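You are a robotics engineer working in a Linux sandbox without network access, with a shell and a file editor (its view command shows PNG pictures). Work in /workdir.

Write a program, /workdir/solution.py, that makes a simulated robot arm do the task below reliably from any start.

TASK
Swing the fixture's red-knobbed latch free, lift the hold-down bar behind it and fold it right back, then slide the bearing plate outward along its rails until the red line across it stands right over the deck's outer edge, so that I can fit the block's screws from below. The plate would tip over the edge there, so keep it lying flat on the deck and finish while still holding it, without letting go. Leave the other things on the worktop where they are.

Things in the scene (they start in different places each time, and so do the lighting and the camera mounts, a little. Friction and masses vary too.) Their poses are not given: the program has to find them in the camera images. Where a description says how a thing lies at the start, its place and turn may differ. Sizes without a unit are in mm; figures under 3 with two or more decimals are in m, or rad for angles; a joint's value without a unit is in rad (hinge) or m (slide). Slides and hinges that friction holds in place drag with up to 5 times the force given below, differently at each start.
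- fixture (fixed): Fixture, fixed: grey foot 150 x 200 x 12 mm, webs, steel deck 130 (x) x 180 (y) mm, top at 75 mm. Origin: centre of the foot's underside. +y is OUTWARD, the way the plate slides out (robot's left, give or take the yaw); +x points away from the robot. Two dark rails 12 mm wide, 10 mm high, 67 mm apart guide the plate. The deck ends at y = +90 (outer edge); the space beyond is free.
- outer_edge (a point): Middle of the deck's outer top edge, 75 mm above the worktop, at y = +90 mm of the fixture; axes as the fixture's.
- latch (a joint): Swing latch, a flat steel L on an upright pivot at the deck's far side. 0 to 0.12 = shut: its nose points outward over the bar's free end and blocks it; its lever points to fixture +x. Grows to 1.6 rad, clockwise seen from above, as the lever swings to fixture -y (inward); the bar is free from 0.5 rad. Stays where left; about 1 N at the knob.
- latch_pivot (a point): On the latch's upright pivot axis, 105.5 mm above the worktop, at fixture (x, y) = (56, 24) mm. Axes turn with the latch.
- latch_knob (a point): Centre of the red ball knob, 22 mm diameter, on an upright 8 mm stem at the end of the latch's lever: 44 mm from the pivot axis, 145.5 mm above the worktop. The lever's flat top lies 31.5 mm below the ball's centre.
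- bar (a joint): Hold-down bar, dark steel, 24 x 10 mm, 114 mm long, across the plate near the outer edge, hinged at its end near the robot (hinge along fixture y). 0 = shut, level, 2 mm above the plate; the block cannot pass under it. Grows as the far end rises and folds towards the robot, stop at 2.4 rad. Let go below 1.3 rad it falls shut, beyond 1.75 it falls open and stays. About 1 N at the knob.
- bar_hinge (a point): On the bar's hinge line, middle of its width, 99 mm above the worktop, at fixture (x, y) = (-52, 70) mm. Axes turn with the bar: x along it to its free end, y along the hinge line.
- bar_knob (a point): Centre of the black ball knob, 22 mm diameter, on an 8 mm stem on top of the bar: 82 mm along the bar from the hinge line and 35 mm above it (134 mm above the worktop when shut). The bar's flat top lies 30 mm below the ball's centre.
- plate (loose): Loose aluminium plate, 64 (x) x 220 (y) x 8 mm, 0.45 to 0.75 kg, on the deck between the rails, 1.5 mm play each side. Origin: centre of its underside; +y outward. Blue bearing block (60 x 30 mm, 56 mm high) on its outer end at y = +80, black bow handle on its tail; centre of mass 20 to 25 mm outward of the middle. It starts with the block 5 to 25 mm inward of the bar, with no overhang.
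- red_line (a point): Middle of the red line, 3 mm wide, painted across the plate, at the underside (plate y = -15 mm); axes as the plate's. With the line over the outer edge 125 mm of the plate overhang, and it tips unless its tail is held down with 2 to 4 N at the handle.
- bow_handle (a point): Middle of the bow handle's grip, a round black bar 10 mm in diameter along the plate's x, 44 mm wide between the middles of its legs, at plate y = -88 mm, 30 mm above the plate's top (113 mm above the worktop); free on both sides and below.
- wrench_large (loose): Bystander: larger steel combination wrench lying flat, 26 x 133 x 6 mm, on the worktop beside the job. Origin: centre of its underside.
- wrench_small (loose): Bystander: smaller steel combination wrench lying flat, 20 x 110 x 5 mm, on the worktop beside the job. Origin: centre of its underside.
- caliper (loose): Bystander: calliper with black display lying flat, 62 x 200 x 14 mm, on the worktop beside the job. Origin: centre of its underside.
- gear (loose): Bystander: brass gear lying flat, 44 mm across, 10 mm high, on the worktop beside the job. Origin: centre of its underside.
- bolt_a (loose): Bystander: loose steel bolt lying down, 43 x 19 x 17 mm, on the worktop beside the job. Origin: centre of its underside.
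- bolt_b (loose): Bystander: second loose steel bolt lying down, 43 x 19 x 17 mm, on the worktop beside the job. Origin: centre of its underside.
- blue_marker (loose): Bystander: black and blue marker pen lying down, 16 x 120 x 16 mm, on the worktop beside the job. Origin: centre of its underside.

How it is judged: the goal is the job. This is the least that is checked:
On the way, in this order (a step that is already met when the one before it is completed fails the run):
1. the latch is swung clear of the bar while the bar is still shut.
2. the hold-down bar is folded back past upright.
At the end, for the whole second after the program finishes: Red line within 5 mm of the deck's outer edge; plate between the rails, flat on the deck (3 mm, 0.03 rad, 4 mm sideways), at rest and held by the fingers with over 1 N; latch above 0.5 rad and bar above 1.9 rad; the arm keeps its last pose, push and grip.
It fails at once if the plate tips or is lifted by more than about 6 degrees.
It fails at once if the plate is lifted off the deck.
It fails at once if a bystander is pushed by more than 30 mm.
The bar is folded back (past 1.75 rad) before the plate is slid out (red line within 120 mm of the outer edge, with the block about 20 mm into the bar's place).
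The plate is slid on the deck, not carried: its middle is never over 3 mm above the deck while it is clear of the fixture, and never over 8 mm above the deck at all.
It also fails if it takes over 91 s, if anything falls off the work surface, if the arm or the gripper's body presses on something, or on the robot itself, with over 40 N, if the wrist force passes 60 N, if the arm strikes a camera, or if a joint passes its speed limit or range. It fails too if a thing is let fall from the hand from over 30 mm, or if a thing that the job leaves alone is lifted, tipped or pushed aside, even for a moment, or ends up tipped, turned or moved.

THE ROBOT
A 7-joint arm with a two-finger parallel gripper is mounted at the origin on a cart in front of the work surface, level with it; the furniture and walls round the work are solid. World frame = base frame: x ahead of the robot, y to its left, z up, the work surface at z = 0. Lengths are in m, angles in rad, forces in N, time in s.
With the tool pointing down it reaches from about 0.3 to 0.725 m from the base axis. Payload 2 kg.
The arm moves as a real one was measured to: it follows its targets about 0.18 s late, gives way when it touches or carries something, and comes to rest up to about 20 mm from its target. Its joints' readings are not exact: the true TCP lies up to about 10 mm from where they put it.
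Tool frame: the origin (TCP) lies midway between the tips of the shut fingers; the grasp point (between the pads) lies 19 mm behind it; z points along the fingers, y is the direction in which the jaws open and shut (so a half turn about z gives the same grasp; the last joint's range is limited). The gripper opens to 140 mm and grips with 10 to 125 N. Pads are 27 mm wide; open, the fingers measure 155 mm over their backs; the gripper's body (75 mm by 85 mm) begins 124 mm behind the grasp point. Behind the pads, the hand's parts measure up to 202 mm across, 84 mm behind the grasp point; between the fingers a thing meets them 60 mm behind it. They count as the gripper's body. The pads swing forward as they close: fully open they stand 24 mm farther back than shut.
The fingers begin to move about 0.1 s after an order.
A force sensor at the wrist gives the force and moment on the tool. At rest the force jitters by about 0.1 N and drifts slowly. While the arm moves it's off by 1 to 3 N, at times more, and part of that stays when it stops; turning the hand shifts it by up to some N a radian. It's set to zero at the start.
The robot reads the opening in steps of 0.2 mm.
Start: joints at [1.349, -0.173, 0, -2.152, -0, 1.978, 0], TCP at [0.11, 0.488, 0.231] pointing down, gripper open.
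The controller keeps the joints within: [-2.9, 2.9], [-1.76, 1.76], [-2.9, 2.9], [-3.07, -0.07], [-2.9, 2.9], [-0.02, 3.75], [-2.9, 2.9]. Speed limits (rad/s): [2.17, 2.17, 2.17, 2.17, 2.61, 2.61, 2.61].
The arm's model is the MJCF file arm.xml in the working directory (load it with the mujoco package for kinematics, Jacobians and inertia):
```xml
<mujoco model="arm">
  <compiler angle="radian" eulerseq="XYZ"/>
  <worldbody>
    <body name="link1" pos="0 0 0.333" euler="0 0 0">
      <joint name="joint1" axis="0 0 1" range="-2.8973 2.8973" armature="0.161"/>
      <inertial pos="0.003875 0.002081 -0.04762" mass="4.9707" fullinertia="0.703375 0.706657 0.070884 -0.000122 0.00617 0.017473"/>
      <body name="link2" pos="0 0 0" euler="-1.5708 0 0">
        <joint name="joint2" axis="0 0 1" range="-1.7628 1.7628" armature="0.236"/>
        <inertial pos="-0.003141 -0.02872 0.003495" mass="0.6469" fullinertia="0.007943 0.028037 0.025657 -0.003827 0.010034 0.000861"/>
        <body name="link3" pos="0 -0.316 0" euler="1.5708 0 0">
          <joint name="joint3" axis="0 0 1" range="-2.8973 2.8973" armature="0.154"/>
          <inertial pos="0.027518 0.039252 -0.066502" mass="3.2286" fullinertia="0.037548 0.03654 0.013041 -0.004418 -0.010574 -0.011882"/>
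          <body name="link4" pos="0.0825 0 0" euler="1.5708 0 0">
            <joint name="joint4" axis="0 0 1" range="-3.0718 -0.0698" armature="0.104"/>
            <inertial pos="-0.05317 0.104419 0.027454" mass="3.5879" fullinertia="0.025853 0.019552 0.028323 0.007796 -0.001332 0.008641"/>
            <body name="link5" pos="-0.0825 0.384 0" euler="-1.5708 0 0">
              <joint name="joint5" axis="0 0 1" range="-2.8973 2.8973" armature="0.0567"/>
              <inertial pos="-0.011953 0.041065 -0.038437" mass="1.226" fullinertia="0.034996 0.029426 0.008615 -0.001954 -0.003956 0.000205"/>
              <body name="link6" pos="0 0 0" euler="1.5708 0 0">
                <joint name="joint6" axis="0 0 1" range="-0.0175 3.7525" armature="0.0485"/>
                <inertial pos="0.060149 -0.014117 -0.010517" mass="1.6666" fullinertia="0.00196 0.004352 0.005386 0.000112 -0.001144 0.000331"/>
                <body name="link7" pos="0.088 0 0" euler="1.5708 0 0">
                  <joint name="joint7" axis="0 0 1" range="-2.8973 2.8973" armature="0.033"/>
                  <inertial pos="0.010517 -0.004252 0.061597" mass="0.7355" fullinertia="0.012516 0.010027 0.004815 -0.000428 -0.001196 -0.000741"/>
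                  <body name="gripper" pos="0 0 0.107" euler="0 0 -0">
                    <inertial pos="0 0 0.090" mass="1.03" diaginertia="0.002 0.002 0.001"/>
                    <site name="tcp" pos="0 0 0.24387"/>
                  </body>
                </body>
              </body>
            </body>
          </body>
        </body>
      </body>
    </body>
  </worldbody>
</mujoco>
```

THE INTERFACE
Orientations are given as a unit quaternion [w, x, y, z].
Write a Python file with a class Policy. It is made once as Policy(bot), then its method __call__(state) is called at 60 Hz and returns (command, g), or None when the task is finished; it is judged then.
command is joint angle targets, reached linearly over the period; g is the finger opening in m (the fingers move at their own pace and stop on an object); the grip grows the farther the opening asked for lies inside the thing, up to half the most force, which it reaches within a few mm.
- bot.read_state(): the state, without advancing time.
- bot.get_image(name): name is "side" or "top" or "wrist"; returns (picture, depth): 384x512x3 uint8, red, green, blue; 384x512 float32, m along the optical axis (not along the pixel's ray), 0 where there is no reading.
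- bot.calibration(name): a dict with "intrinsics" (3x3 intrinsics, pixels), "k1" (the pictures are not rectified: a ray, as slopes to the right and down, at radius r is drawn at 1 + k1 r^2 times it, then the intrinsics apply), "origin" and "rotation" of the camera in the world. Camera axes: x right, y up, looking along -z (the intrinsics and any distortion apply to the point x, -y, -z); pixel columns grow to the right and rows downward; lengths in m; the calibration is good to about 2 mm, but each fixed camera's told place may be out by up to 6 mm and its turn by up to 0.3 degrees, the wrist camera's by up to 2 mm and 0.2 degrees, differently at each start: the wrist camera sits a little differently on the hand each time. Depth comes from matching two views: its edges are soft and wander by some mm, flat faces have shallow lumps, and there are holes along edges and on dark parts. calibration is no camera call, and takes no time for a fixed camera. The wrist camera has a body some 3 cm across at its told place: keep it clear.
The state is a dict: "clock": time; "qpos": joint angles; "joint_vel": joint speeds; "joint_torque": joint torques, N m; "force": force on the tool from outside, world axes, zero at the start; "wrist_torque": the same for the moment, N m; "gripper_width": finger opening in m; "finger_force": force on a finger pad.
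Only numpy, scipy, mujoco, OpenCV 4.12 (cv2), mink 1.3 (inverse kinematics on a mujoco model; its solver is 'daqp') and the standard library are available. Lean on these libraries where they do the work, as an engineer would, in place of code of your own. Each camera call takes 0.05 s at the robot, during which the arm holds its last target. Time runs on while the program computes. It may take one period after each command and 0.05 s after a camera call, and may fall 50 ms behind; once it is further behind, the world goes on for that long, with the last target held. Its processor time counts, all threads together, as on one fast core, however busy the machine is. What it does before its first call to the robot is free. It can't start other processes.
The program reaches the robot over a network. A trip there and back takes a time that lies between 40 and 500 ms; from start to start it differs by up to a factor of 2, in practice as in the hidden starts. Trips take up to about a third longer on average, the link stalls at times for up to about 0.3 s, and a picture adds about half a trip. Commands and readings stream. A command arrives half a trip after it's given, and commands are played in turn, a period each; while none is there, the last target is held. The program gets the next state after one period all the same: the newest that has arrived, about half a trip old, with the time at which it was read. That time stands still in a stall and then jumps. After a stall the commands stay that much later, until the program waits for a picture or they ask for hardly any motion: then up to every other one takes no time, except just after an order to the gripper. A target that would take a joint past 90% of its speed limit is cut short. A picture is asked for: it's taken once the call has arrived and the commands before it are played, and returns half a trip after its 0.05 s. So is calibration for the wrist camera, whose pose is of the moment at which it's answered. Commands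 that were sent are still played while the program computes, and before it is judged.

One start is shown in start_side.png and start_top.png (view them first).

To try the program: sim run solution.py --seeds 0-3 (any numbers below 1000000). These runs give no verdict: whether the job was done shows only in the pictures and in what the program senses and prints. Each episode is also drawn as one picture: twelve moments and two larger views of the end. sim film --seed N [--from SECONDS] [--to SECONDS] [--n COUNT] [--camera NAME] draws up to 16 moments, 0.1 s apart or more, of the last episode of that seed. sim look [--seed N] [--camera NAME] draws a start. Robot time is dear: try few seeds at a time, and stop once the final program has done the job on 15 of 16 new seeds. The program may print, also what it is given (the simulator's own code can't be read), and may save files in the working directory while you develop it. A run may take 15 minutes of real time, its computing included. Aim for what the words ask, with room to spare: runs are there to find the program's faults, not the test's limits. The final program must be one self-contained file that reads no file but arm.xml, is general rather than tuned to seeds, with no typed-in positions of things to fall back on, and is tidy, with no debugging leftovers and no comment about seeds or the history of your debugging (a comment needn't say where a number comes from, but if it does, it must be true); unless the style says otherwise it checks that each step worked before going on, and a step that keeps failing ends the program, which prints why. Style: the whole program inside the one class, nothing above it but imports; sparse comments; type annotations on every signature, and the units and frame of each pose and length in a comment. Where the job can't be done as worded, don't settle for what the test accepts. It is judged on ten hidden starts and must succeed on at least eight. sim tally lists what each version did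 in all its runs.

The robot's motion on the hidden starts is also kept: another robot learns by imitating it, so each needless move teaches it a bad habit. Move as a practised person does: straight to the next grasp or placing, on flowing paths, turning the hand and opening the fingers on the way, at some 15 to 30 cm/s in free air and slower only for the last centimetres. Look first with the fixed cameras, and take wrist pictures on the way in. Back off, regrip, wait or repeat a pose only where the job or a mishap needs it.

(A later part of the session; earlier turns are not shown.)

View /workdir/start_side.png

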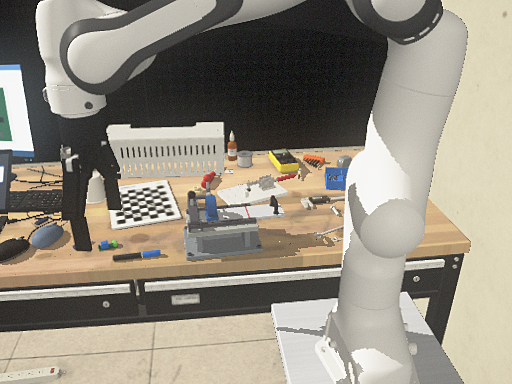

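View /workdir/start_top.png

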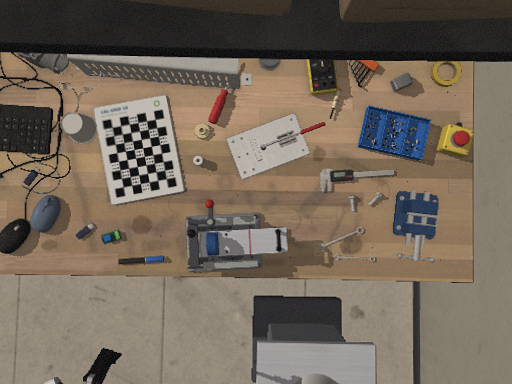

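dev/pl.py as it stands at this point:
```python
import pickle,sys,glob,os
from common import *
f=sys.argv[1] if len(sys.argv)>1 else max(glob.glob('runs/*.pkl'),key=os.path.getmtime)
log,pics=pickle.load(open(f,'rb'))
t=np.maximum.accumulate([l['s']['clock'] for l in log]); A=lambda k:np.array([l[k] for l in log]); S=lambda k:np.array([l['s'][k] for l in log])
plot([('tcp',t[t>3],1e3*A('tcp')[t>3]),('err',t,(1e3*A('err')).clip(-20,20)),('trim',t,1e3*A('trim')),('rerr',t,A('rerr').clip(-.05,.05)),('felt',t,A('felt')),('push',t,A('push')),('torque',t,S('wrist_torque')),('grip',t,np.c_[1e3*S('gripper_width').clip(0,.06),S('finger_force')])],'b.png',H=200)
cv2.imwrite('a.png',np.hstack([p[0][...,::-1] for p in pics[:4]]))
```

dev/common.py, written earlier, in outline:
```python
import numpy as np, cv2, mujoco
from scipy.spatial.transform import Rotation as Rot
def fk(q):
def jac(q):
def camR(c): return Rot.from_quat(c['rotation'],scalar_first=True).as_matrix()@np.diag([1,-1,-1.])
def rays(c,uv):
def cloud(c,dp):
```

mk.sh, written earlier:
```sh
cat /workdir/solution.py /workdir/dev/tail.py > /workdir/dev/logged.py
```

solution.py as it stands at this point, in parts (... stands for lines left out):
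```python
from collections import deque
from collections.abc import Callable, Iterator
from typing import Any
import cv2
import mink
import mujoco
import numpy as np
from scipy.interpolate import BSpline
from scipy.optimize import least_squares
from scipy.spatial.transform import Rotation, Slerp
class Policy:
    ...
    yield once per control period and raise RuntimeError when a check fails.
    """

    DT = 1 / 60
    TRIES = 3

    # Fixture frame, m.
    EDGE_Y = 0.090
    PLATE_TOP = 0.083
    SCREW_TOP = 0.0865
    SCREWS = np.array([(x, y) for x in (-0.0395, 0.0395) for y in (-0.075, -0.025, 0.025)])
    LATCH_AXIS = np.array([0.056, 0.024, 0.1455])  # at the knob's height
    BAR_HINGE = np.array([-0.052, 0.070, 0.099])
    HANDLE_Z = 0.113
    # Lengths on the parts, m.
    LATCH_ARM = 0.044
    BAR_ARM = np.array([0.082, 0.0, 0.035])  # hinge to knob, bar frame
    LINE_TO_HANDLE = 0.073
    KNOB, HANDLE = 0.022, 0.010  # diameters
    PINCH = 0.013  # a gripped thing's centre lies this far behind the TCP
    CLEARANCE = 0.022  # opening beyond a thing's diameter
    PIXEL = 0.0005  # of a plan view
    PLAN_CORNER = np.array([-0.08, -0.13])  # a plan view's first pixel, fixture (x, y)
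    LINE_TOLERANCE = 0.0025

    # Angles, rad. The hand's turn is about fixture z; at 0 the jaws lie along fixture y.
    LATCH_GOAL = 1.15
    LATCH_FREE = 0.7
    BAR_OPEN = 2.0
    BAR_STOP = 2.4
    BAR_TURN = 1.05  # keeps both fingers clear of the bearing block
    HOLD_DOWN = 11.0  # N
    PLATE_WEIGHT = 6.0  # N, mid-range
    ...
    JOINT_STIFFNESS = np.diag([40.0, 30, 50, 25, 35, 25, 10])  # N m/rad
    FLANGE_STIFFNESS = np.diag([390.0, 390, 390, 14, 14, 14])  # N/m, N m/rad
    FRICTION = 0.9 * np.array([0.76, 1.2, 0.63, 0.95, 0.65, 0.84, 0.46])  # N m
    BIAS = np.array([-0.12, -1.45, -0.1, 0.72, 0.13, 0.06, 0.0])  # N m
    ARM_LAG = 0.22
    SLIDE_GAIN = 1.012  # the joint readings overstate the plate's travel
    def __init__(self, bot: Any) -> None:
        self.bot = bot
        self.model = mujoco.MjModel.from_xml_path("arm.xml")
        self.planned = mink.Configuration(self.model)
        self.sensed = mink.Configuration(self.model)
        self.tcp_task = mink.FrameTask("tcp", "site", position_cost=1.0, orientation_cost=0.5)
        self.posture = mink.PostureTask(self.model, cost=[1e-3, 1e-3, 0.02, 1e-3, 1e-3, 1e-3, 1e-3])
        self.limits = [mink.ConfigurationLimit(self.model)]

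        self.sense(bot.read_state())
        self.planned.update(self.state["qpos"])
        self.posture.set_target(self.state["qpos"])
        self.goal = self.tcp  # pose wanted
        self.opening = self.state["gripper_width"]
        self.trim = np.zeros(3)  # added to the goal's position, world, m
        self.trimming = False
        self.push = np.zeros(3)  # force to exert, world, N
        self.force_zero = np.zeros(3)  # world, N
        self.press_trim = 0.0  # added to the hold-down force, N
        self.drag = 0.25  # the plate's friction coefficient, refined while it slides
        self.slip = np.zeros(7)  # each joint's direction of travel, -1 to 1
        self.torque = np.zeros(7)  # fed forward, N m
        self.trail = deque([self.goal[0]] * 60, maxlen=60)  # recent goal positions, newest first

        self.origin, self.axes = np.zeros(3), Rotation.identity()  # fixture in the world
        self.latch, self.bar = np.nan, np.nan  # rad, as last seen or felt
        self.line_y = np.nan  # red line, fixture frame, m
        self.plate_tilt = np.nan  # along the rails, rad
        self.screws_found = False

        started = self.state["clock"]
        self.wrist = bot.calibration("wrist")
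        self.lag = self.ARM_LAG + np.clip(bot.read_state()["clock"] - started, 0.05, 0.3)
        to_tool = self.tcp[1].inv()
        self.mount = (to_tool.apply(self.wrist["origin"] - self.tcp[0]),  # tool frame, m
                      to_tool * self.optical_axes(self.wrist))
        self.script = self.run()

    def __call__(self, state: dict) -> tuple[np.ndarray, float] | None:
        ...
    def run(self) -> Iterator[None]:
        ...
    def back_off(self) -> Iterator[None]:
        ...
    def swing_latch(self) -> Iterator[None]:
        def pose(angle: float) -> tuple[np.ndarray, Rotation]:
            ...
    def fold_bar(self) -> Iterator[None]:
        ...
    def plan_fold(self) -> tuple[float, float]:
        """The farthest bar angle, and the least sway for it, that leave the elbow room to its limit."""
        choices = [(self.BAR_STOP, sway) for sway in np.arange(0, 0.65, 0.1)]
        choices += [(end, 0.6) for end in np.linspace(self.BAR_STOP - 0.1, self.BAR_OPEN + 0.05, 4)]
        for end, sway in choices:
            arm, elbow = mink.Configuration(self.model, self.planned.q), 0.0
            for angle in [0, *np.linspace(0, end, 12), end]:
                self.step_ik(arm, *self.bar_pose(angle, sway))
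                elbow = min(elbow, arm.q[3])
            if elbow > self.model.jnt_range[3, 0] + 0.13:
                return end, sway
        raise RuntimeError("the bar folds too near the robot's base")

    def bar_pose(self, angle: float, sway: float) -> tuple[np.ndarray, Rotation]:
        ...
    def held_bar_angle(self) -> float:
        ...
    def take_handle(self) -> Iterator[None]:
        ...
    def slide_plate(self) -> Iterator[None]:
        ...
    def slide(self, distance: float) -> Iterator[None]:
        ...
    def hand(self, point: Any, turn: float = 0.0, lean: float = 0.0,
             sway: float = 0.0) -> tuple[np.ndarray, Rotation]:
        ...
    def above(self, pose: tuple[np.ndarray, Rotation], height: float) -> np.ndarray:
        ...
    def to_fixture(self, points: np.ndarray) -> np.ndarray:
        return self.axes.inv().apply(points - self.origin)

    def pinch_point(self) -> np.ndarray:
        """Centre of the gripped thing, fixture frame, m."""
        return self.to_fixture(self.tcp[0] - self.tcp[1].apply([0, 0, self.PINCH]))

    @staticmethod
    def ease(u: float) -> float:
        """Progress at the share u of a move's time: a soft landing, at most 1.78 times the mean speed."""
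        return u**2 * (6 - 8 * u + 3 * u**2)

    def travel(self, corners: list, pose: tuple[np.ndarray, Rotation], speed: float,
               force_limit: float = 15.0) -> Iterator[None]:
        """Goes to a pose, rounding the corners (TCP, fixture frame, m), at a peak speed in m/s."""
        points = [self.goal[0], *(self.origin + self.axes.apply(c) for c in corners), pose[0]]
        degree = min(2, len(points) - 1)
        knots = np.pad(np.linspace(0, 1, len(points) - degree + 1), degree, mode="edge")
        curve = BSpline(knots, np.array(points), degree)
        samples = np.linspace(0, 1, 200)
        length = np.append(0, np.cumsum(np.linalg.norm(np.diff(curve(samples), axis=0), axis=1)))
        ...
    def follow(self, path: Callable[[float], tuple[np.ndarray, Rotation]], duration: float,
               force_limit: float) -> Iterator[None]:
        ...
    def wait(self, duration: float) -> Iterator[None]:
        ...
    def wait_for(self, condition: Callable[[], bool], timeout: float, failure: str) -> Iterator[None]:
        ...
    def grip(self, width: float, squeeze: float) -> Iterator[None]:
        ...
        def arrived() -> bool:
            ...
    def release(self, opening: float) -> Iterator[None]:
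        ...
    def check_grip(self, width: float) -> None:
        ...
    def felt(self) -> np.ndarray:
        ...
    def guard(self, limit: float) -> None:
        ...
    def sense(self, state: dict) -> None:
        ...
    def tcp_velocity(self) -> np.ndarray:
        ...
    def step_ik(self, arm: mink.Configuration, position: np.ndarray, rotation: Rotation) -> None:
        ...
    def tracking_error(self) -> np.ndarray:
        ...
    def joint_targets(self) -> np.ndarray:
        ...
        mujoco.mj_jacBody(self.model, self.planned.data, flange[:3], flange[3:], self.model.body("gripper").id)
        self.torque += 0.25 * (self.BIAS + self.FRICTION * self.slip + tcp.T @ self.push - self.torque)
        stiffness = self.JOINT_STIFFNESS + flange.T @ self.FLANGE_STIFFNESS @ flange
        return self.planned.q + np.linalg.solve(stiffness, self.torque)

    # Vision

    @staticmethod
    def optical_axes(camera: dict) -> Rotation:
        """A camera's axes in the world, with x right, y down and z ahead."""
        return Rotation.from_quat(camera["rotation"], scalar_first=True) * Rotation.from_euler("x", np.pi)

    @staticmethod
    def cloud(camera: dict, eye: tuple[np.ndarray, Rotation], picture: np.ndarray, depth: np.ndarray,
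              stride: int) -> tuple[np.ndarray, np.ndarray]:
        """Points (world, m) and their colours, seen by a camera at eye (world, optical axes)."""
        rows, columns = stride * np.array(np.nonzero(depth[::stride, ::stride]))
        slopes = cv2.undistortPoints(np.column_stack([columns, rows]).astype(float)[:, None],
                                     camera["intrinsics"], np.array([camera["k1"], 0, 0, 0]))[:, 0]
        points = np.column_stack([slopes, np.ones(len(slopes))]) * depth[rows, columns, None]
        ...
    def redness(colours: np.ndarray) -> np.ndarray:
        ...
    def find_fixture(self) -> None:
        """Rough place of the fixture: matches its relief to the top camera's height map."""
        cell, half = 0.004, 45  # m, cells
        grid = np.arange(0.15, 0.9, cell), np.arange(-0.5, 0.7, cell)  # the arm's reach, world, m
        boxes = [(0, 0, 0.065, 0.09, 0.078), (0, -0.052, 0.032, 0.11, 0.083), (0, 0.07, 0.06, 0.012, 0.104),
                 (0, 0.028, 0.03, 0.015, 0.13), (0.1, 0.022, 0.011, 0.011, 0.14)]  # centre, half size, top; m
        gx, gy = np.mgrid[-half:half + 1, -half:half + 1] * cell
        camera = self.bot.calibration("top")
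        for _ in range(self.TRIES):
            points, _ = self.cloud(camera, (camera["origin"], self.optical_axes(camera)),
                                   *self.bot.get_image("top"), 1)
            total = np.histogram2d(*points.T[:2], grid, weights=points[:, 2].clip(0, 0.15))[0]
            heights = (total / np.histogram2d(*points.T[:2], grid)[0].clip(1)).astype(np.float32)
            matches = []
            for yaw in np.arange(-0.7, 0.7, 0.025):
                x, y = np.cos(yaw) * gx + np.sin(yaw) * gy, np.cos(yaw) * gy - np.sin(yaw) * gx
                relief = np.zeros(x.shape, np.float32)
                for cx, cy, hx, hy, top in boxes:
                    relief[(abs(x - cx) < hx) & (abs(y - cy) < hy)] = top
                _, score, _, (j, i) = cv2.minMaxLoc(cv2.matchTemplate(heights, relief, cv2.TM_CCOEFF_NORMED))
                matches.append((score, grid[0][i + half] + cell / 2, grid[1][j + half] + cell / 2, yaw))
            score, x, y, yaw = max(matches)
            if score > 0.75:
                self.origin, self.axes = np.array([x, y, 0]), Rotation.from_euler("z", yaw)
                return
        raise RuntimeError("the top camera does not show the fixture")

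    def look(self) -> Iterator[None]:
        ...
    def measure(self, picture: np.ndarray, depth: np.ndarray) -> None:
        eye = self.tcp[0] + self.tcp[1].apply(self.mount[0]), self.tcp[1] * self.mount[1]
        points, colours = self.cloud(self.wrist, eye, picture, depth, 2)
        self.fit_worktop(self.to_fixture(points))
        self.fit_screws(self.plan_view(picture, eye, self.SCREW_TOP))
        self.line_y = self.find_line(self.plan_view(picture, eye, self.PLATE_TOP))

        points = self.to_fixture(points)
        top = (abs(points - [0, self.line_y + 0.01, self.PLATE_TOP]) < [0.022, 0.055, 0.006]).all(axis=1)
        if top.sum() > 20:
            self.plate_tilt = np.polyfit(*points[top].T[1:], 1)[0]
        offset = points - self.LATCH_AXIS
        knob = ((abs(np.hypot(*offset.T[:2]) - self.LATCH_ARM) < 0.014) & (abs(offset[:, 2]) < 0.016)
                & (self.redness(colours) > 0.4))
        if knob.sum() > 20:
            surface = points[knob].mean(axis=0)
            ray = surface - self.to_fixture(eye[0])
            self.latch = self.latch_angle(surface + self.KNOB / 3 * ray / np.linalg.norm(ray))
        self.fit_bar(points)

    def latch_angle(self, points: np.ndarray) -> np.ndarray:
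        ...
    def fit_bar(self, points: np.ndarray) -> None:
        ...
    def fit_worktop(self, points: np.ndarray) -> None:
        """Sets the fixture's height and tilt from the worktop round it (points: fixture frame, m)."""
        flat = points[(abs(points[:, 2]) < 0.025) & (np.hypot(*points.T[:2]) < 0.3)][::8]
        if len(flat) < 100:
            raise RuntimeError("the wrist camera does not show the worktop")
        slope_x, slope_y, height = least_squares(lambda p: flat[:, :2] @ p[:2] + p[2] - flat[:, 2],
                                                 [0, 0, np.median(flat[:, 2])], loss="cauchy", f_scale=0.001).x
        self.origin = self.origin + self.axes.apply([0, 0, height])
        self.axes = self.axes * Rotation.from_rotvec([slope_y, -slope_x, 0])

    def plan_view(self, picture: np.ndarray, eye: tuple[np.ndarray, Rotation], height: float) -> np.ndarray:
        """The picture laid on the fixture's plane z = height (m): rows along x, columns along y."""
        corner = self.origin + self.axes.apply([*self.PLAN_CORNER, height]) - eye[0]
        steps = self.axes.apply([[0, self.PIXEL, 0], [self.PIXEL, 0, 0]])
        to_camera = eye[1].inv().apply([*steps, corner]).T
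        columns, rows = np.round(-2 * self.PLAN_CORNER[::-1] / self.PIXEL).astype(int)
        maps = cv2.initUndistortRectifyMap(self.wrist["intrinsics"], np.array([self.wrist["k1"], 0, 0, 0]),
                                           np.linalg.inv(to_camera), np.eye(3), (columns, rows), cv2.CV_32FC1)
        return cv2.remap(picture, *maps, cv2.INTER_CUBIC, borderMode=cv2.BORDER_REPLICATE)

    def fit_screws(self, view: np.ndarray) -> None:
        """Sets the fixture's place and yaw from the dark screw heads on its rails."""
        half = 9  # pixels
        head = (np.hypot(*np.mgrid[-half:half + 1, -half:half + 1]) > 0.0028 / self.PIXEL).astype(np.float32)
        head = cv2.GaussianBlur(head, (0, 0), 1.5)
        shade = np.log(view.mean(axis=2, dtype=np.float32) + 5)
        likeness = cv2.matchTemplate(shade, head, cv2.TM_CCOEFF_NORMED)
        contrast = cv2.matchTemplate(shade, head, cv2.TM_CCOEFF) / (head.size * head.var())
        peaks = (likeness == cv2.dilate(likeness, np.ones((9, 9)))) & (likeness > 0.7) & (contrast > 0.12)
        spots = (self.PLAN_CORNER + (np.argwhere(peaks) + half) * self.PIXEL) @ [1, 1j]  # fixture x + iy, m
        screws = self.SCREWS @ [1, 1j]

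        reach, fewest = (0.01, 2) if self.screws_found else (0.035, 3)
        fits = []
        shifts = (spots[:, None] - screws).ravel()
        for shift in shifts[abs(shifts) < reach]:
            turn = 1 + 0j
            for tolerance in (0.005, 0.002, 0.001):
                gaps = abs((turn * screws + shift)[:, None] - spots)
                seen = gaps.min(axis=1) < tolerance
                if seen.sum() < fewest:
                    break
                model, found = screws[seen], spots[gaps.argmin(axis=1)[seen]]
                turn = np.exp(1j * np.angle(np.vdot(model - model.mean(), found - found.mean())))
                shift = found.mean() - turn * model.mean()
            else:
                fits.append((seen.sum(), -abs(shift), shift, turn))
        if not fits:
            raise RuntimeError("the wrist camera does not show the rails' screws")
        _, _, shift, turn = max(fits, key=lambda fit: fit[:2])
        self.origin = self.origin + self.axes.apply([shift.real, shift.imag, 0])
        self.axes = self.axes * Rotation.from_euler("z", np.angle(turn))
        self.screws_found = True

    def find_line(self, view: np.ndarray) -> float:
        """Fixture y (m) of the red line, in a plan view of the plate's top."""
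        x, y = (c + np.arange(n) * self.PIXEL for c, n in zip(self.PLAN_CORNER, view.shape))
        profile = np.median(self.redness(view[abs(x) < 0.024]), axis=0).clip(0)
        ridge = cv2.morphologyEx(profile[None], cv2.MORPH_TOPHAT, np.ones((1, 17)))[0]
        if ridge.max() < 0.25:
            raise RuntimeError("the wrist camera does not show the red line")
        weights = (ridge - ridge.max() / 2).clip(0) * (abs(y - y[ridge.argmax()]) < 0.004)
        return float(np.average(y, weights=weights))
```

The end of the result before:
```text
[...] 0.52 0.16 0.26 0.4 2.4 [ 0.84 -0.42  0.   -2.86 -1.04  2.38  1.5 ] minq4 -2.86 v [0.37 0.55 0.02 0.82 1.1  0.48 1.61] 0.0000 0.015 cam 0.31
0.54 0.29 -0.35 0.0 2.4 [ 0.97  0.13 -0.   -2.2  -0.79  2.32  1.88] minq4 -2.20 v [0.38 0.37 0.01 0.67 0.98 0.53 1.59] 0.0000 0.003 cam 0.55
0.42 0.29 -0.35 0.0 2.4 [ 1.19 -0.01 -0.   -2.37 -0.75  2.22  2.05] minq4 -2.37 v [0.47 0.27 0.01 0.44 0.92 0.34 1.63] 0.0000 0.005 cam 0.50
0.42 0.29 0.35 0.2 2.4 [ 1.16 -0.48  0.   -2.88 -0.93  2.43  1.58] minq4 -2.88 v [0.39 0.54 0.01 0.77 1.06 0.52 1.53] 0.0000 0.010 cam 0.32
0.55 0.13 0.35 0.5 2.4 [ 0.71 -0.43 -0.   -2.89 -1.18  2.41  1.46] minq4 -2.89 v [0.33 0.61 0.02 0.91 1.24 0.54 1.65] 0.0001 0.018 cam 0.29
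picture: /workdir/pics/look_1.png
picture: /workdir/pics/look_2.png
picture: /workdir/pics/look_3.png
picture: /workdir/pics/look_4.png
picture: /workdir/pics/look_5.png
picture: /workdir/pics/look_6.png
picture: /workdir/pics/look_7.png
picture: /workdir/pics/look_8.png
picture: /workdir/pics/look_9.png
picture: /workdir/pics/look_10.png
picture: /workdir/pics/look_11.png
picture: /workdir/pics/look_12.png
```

```bash
cd /workdir; python - <<'E'
import cv2,numpy as np
I=[cv2.imread(f'pics/look_{i}.png') for i in range(1,13)]; print(I[0].shape)
I=[cv2.resize(i,(512,384))[130:330,110:410] for i in I]
cv2.imwrite('dev/c.png',np.vstack([np.hstack(I[k:k+4]) for k in (0,4,8)]))
E
```

View /workdir/dev/c.png

```text
(384, 512, 3)
```

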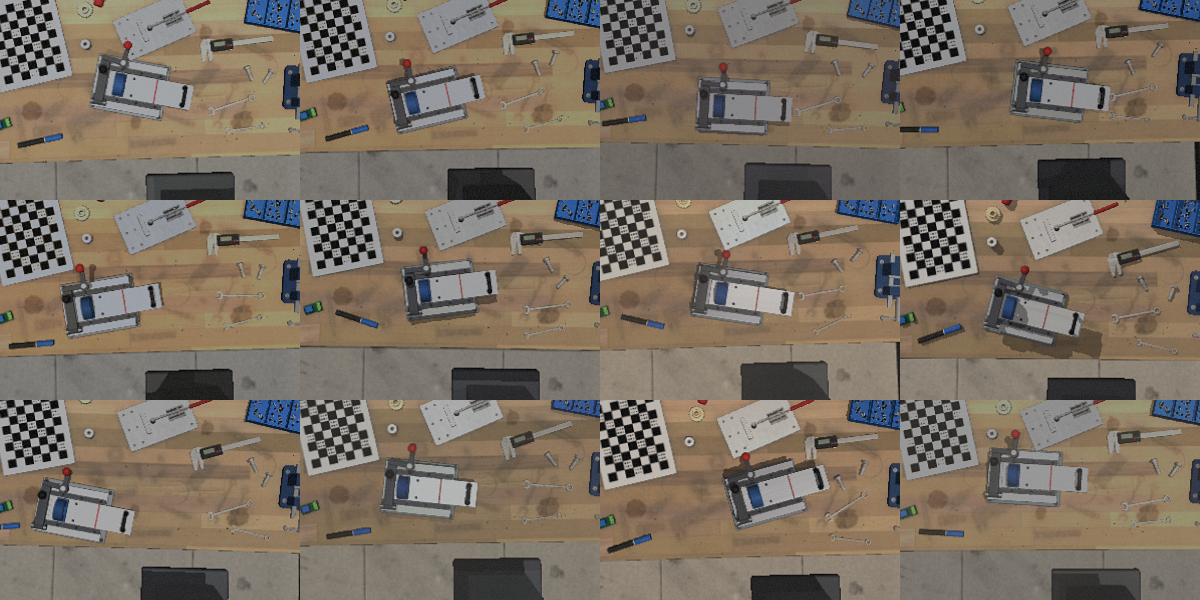

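```bash
cd /workdir; sed -i 's/np.arange(0, 0.65, 0.1)/np.arange(0, 0.75, 0.1)/; s/(end, 0.6) for/(end, 0.7) for/' solution.py; cat >> dev/tail.py <<'E'
    def plan_fold(self):
        r=super().plan_fold(); print('fold',np.round(r,2)); return r
E
sh dev/mk.sh; sim run dev/logged.py --seeds 3,5,14; cd dev; ls -t runs | head -3
```

```text
seed 3: ran (19.67 s, 0.07 s of it while the program computed)
  peaks (forces smoothed over 0.04 s; joint_speed as a share of its limit): {'wrist_N': 18.45, 'joint_speed': 0.69}
  printed:
    lag 0.27
    fixture [0.436 0.17  0.   ] 0.025
    look t=3.3 shift [ 5.  -1.2  8.4] rot [-0.01  -0.014  0.013] latch 0.10 bar 0.00 line -68.3 tilt 0.002 F [-0.6 -0.1 -0.5] mu 0.25
    fold [2.4 0.2]
    look t=12.8 shift [ 0.1 -1.1 -2.5] rot [-0.004  0.004 -0.006] latch 1.10 bar 2.40 line -67.9 tilt -0.001 F [-0.3 -0.5 -0.1] mu 0.25
    look t=18.2 shift [-0.1  4.6  1.5] rot [ 0.006 -0.003  0.003] latch 1.10 bar 2.38 line 89.5 tilt -0.001 F [ 0.3 -6.3 12.1] mu 0.56
    Done: the red line is -0.5 mm from the edge.
    open-finger touches [] 0.0
seed 5: ran (19.37 s, 0.11 s of it while the program computed)
  peaks (forces smoothed over 0.04 s; joint_speed as a share of its limit): {'wrist_N': 18.13, 'joint_speed': 0.67}
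  printed:
    lag 0.27
    fixture [0.46  0.234 0.   ] 0.2
    look t=3.3 shift [  4.4 -11.1   7.2] rot [-0.012 -0.012  0.005] latch 0.05 bar 0.00 line -60.3 tilt 0.001 F [-1.4 -1.6  0.2] mu 0.25
    fold [2.4 0.2]
    look t=12.9 shift [-1.7  1.7 -2.3] rot [ 0.     0.003 -0.001] latch 1.09 bar 2.40 line -59.7 tilt -0.002 F [ 1.7 -0.4  0.5] mu 0.25
    look t=18.0 shift [-0.2  3.6  0.9] rot [ 0.005 -0.001  0.001] latch 1.09 bar 2.40 line 89.5 tilt -0.001 F [-0.  -6.7 11.2] mu 0.64
    Done: the red line is -0.5 mm from the edge.
    open-finger touches [8.0, 8.02, 8.03] 5.6
seed 14: ran (23.6 s, 0.07 s of it while the program computed)
  peaks (forces smoothed over 0.04 s; joint_speed as a share of its limit): {'wrist_N': 18.29, 'joint_speed': 0.8}
  printed:
    lag 0.295
    fixture [0.484 0.134 0.   ] 0.275
    Trying again: the wrist camera does not show the rails' screws
    look t=6.2 shift [  6.9 -12.8  -0.1] rot [-0.     0.001 -0.04 ] latch 0.02 bar 0.00 line -68.8 tilt -0.000 F [-0.1 -0.1 -0.1] mu 0.25
    fold [2.4 0.5]
    look t=16.5 shift [ 0.2 -0.8 -2.6] rot [-0.001  0.006  0.007] latch 1.11 bar 2.40 line -68.3 tilt -0.001 F [ 0.3 -0.3  0.3] mu 0.25
    look t=22.2 shift [1.  3.6 1.7] rot [ 0.004 -0.003 -0.002] latch 1.11 bar 2.40 line 91.3 tilt -0.002 F [ 1.6 -7.  10.5] mu 0.64
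    Done: the red line is +1.3 mm from the edge.
    open-finger touches [] 0.0
seed 3 drawn, picture: /workdir/pics/film_13_3.png
seed 5 drawn, picture: /workdir/pics/film_13_5.png
seed 14 drawn, picture: /workdir/pics/film_13_14.png
3 run
r_0.484_0.134.pkl
r_0.460_0.234.pkl
r_0.436_0.170.pkl
```

```bash
cd /workdir/dev; python pl.py runs/r_0.460_0.234.pkl; cp b.png d.png; python pl.py runs/r_0.484_0.134.pkl; cat > scr.py <<'E'
import pickle,glob,sys,time
sys.path.insert(0,'/workdir')
from solution import Policy
from common import *
out=[]
for f in sys.argv[1:]:
    log,pics=pickle.load(open(f,'rb')); row=[]
    ks=[]
    for im,dp,tcp,o,a,mount,c,k in pics:
        if k in ks: continue
        ks.append(k)
        P=Policy.__new__(Policy); P.wrist=c; P.latch=P.bar=np.nan; P.tcp=tcp; P.mount=mount; P.origin=o; P.axes=a; P.screws_found=k>400
        eye=tcp[0]+tcp[1].apply(mount[0]),tcp[1]*mount[1]
        P.fit_worktop(P.to_fixture(P.cloud(c,eye,im,dp,2)[0])); v=P.plan_view(im,eye,P.SCREW_TOP); loc={}
        def tr(fr,ev,arg):
            if ev in('return',) and fr.f_code.co_name=='fit_screws': loc.update(fr.f_locals)
        sys.setprofile(tr)
        try: P.fit_screws(v)
        except RuntimeError as e: print(f,k,e)
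        sys.setprofile(None)
        I=v[...,::-1].copy()
        for r,cc in np.argwhere(loc['peaks']): cv2.circle(I,(int(cc)+loc['half'],int(r)+loc['half']),11,(0,255,0)); cv2.putText(I,'%d'%(100*loc['likeness'][r,cc]),(int(cc)+20,int(r)),0,.35,(0,255,255))
        print(f,k,max([x[0] for x in loc['fits']],default=0),len(loc['spots'])); row.append(I)
    out.append(np.hstack((row+[row[0]*0]*3)[:3]))
cv2.imwrite('c.png',np.vstack(out))
E
python scr.py runs/*.pkl
```

View /workdir/dev/c.png

View /workdir/dev/d.png

```text
runs/r_0.436_0.170.pkl 166 5 8
runs/r_0.436_0.170.pkl 723 5 12
runs/r_0.436_0.170.pkl 1027 4 6
runs/r_0.460_0.234.pkl 158 4 12
runs/r_0.460_0.234.pkl 716 6 13
runs/r_0.460_0.234.pkl 1004 4 7
runs/r_0.468_0.206.pkl 164 6 12
runs/r_0.468_0.206.pkl 706 6 12
runs/r_0.468_0.206.pkl 978 4 8
runs/r_0.484_0.134.pkl 179 the wrist camera does not show the rails' screws
runs/r_0.484_0.134.pkl 179 0 8
runs/r_0.484_0.134.pkl 294 3 6
runs/r_0.484_0.134.pkl 889 6 13
runs/r_0.484_0.134.pkl 1203 4 6
runs/r_0.508_0.202.pkl 170 4 11
runs/r_0.508_0.202.pkl 756 5 15
runs/r_0.508_0.202.pkl 1111 4 6
runs/r_0.508_0.202.pkl 1234 4 7
runs/r_0.516_0.274.pkl 163 6 9
runs/r_0.516_0.274.pkl 747 5 12
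runs/r_0.516_0.274.pkl 1038 4 7
runs/r_0.516_0.274.pkl 1262 4 7
```

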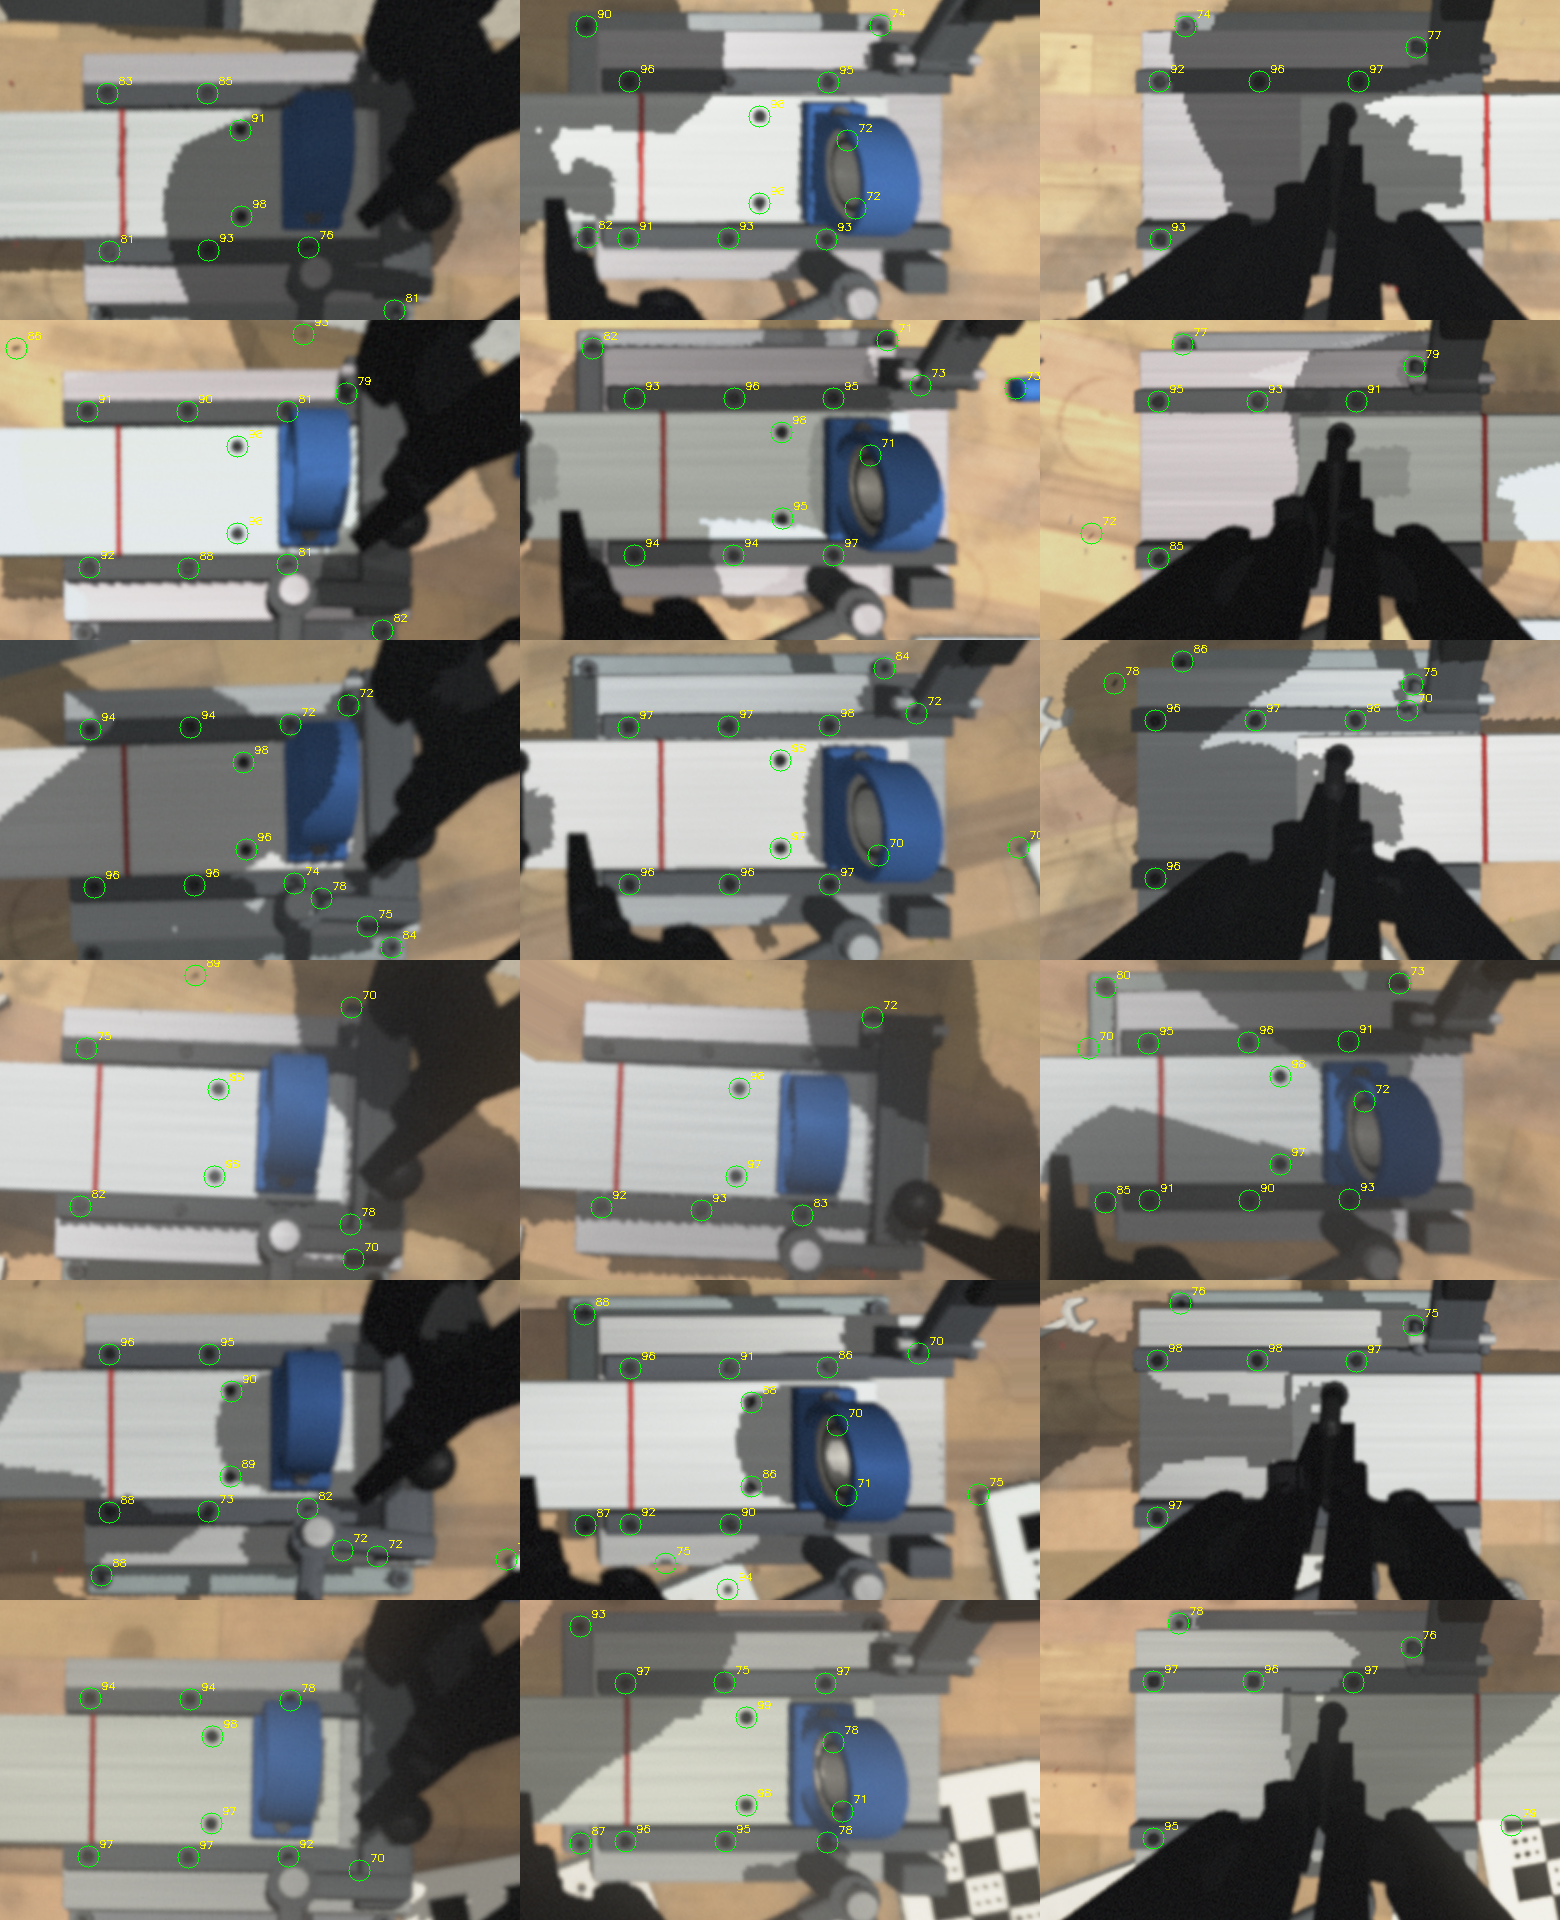

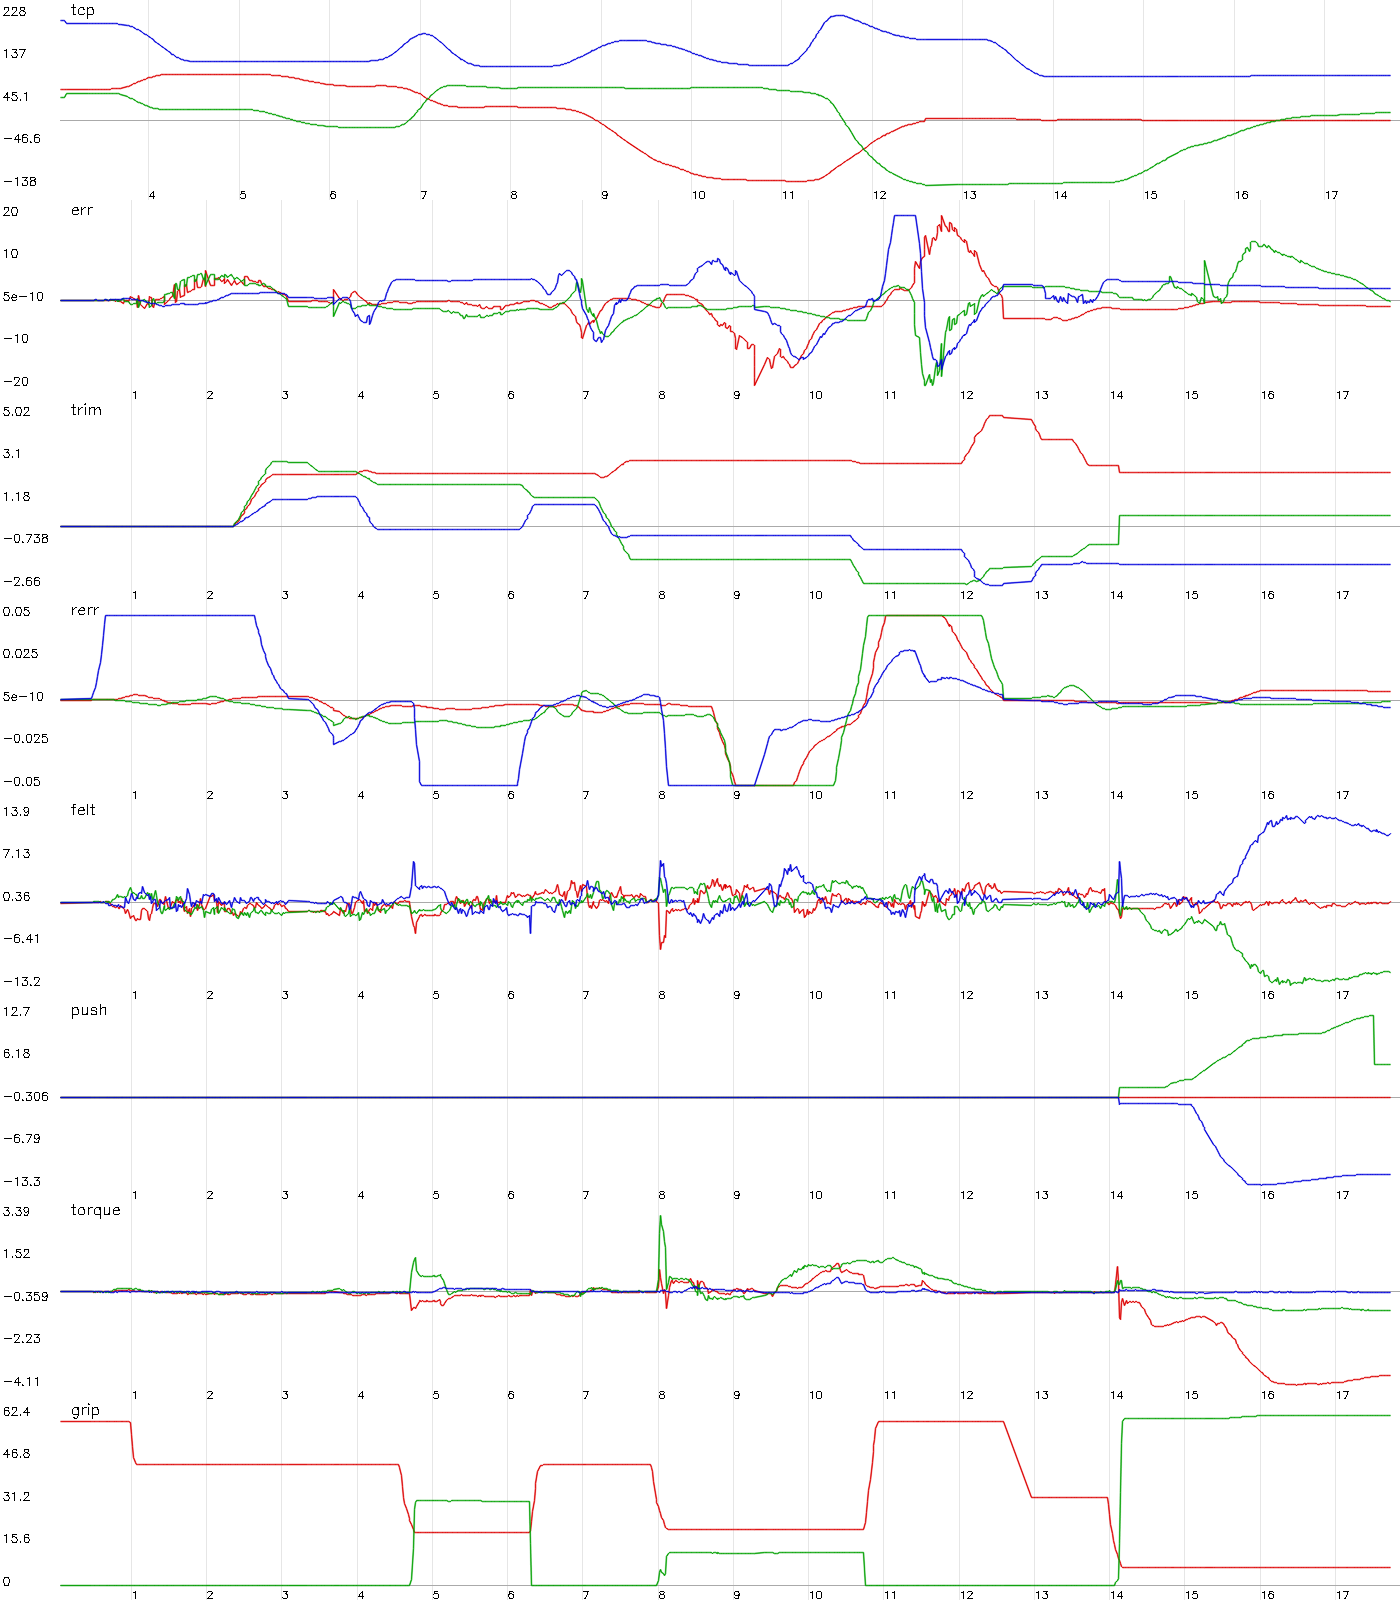

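```bash
cd /workdir; python - <<'E'
s=open('solution.py').read()
def rep(a,b):
    global s
    assert s.count(a)==1,a
    s=s.replace(a,b)
def between(a,b,new):
    global s
    i=s.index(a); j=s.index(b,i); s=s[:i]+new+s[j:]
rep("    EDGE_Y = 0.090\n","    EDGE_X, EDGE_Y = 0.065, 0.090\n    DECK_TOP = 0.075\n")
rep("np.array([-0.08, -0.13])","np.array([-0.11, -0.135])")
rep("        self.screws_found = False\n","")
between("    @staticmethod\n    def cloud","    @staticmethod\n    def redness",'''    @staticmethod
    def rays(camera: dict) -> np.ndarray:
        """Each pixel's point at a depth of 1 m, optical axes."""
        pixels = np.mgrid[:512, :384].T.reshape(-1, 1, 2).astype(np.float32)
        slopes = cv2.undistortPoints(pixels, camera["intrinsics"], np.array([camera["k1"], 0, 0, 0]))
        return np.dstack([slopes.reshape(384, 512, 2), np.ones((384, 512))])

''')
rep('''            points, _ = self.cloud(camera, (camera["origin"], self.optical_axes(camera)),
                                   *self.bot.get_image("top"), 1)
''','''            _, depth = self.bot.get_image("top")
            points = camera["origin"] + self.optical_axes(camera).apply((rays * depth[..., None])[depth > 0])
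''')
rep('''        camera = self.bot.calibration("top")
''','''        camera = self.bot.calibration("top")
        rays = self.rays(camera)
''')
rep('''        to_tool = self.tcp[1].inv()
''','''        self.wrist_rays = self.rays(self.wrist)
        to_tool = self.tcp[1].inv()
''')
rep('''        points, colours = self.cloud(self.wrist, eye, picture, depth, 2)
        self.fit_worktop(self.to_fixture(points))
''','''        valid = depth > 0
        points = eye[0] + eye[1].apply((self.wrist_rays * depth[..., None])[valid])
        self.fit_worktop(self.to_fixture(points[::31]))
        heights = np.full(depth.shape, np.nan, np.float32)
        heights[valid] = self.to_fixture(points)[:, 2]
        self.fit_deck(self.plan_view(heights, eye, self.DECK_TOP))
''')
rep('''        points = self.to_fixture(points)
        top =''','''        points, colours = self.to_fixture(points[::3]), picture[valid][::3]
        top =''')
rep("< 0.3)][::8]","< 0.3)]")
rep("cv2.INTER_CUBIC, borderMode","cv2.INTER_LINEAR, borderMode")
between("    def fit_screws",'        half = 9','''    def shift_fixture(self, x: float, y: float, yaw: float) -> None:
        """Corrects the fixture's pose, in its own frame (m, rad)."""
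        self.origin = self.origin + self.axes.apply([x, y, 0])
        self.axes = self.axes * Rotation.from_euler("z", yaw)

    def fit_deck(self, heights: np.ndarray) -> None:
        """Sets the fixture's place and yaw from the deck's outline, in a plan view of heights (m)."""
        cell, rim = 2 * self.PIXEL, 0.012  # m
        heights = heights[::2, ::2]
        level = (abs(heights - 0.078) < 0.012).astype(np.float32) - (heights < 0.066)  # 1 deck, -1 lower
        half = np.round((np.array([self.EDGE_X, self.EDGE_Y]) + rim) / cell).astype(int)
        gx, gy = np.mgrid[-half[0]:half[0] + 1, -half[1]:half[1] + 1] * cell
        matches = []
        for yaw in np.arange(-0.09, 0.091, 0.0075):
            x, y = np.cos(yaw) * gx + np.sin(yaw) * gy, np.cos(yaw) * gy - np.sin(yaw) * gx
            inside = np.minimum(self.EDGE_X - abs(x), self.EDGE_Y - abs(y))
            outline = np.tanh(inside / 0.002) * (abs(inside) < rim / 2) * (abs(x) > 0.038)  # not the plate's lane
            scores = cv2.matchTemplate(level, outline.astype(np.float32), cv2.TM_CCORR) / abs(outline).sum()
            _, score, _, (j, i) = cv2.minMaxLoc(scores)
            matches.append((score, *(self.PLAN_CORNER + (half + [i, j]) * cell), yaw))
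        score, *correction = max(matches)
        if score < 0.2:
            raise RuntimeError("the wrist camera does not show the deck")
        self.shift_fixture(*correction)

    def fit_screws(self, view: np.ndarray) -> None:
        """Refines the fixture's place and yaw from the rails' dark screw heads, unless glare hides them."""
''')
rep("        reach, fewest = (0.01, 2) if self.screws_found else (0.035, 3)\n","")
rep("abs(shifts) < reach","abs(shifts) < 0.005")
rep("(0.005, 0.002, 0.001)","(0.003, 0.0015, 0.0008)")
rep("seen.sum() < fewest","seen.sum() < 2")
between("        if not fits:","    def find_line",'''        if fits:
            _, _, shift, turn = max(fits, key=lambda fit: fit[:2])
            self.shift_fixture(shift.real, shift.imag, np.angle(turn))

''')
open('solution.py','w').write(s)
E
cd dev; cat > off.py <<'E'
import pickle,glob,sys,time
sys.path.insert(0,'/workdir')
from solution import Policy
from common import *
np.set_printoptions(precision=1,suppress=True)
for f in sys.argv[1:]:
    log,pics=pickle.load(open(f,'rb')); ks=[]
    for im,dp,tcp,o,a,mount,c,k in pics:
        if k in ks: continue
        ks.append(k)
        P=Policy.__new__(Policy); P.wrist=c; P.wrist_rays=P.rays(c); P.latch=P.bar=np.nan; P.tcp=tcp; P.mount=mount; P.origin=o; P.axes=a; loc={}
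        def tr(fr,ev,arg):
            if ev=='return' and fr.f_code.co_name in('fit_screws','fit_deck'): loc[fr.f_code.co_name]=dict(fr.f_locals)
        sys.setprofile(tr); t=time.process_time()
        try: P.measure(im,dp)
        except RuntimeError as e: print(e)
        sys.setprofile(None); t=time.process_time()-t
        d=loc['fit_deck']; s=loc['fit_screws']
        print(f[7:-4],'%4d'%k,'deck %.2f'%d['score'],1e3*np.array(d['correction']),'screws',max([x[0] for x in s['fits']],default=0),1e3*np.array([s['shift'].real,s['shift'].imag,np.angle(s['turn'])]) if s['fits'] else '','%.2f %.2f %.1f %.3f t%.2f'%(P.latch,P.bar,1e3*P.line_y,P.plate_tilt,t))
E
python off.py runs/*.pkl
```

```text
0.436_0.170  166 deck 0.65 [6.  0.  7.5] screws 3 [-0.8 -1.2  4.5] 0.09 0.00 -68.3 0.002 t0.47
0.436_0.170  723 deck 0.61 [  0.   0. -15.] screws 5 [-0.1 -1.1 10.3] 1.10 2.40 -67.9 -0.000 t0.37
0.436_0.170 1027 deck 0.45 [0. 5. 0.] screws 4 [-0.2 -0.5  1.8] nan 2.38 89.6 -0.001 t0.39
0.460_0.234  158 deck 0.65 [  5. -10.   0.] screws 4 [-0.2 -1.3  3.1] 0.03 0.00 -60.1 -0.000 t0.38
0.460_0.234  716 deck 0.57 [-2.  3.  0.] screws 6 [ 0.3 -1.2  0. ] 1.10 2.40 -59.7 -0.002 t0.39
0.460_0.234 1004 deck 0.43 [1. 4. 0.] screws 4 [-1.4 -0.3  3.7] nan 2.40 89.4 -0.002 t0.39
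0.468_0.206  164 deck 0.68 [ 3. -9. 30.] screws 6 [-0.5 -0.  -5.9] 0.08 0.00 -59.0 -0.000 t0.44
0.468_0.206  706 deck 0.55 [2. 1. 0.] screws 6 [ 0.4 -1.7  4.6] 1.13 2.40 -58.4 0.000 t0.45
0.468_0.206  978 deck 0.45 [ -1.   2. -15.] screws 4 [ 0.5  0.3 17.1] nan 2.38 90.7 -0.001 t0.44
0.484_0.134  179 deck 0.68 [  6.  -14.  -37.5] screws 0  -0.00 0.00 -68.1 0.001 t0.44
0.484_0.134  294 deck 0.63 [  7. -13. -45.] screws 3 [-0.2  0.7 -0. ] 0.02 0.00 -69.2 0.000 t0.44
0.484_0.134  889 deck 0.64 [0. 0. 0.] screws 6 [ 0.2 -0.8  6.9] 1.12 2.40 -68.3 -0.000 t0.45
0.484_0.134 1203 deck 0.45 [1. 3. 0.] screws 4 [-0.1  0.5 -1.6] nan 2.40 91.4 -0.002 t0.44
0.508_0.202  170 deck 0.66 [-3.  1.  0.] screws 4 [-0.4 -1.6 -2.3] 0.10 0.00 -74.6 -0.001 t0.45
0.508_0.202  756 deck 0.61 [  3.   1. -15.] screws 5 [-0.2 -1.4 23.2] 1.11 2.40 -73.7 -0.001 t0.44
0.508_0.202 1111 deck 0.45 [0. 3. 0.] screws 4 [-0.4  0.3 -3.5] nan 2.40 86.6 -0.002 t0.45
0.508_0.202 1234 deck 0.45 [0. 0. 0.] screws 3 [-0.3  0.2  3.1] nan 2.40 89.4 -0.001 t0.44
0.516_0.274  163 deck 0.69 [ 10. -10. -15.] screws 6 [-0.8 -0.7  7.2] 0.02 0.00 -74.1 0.000 t0.45
0.516_0.274  747 deck 0.64 [ 1. -2.  0.] screws 4 [ 0.  -0.5 -0. ] 1.07 2.40 -73.5 -0.002 t0.45
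0.516_0.274 1038 deck 0.45 [  0.   1. -15.] screws 4 [ 0.2  0.5 11.1] nan 2.40 87.9 -0.003 t0.45
0.516_0.274 1262 deck 0.44 [ 0. -1.  0.] screws 4 [ 0.2  1.2 -1. ] nan 2.40 90.7 -0.003 t0.45
```

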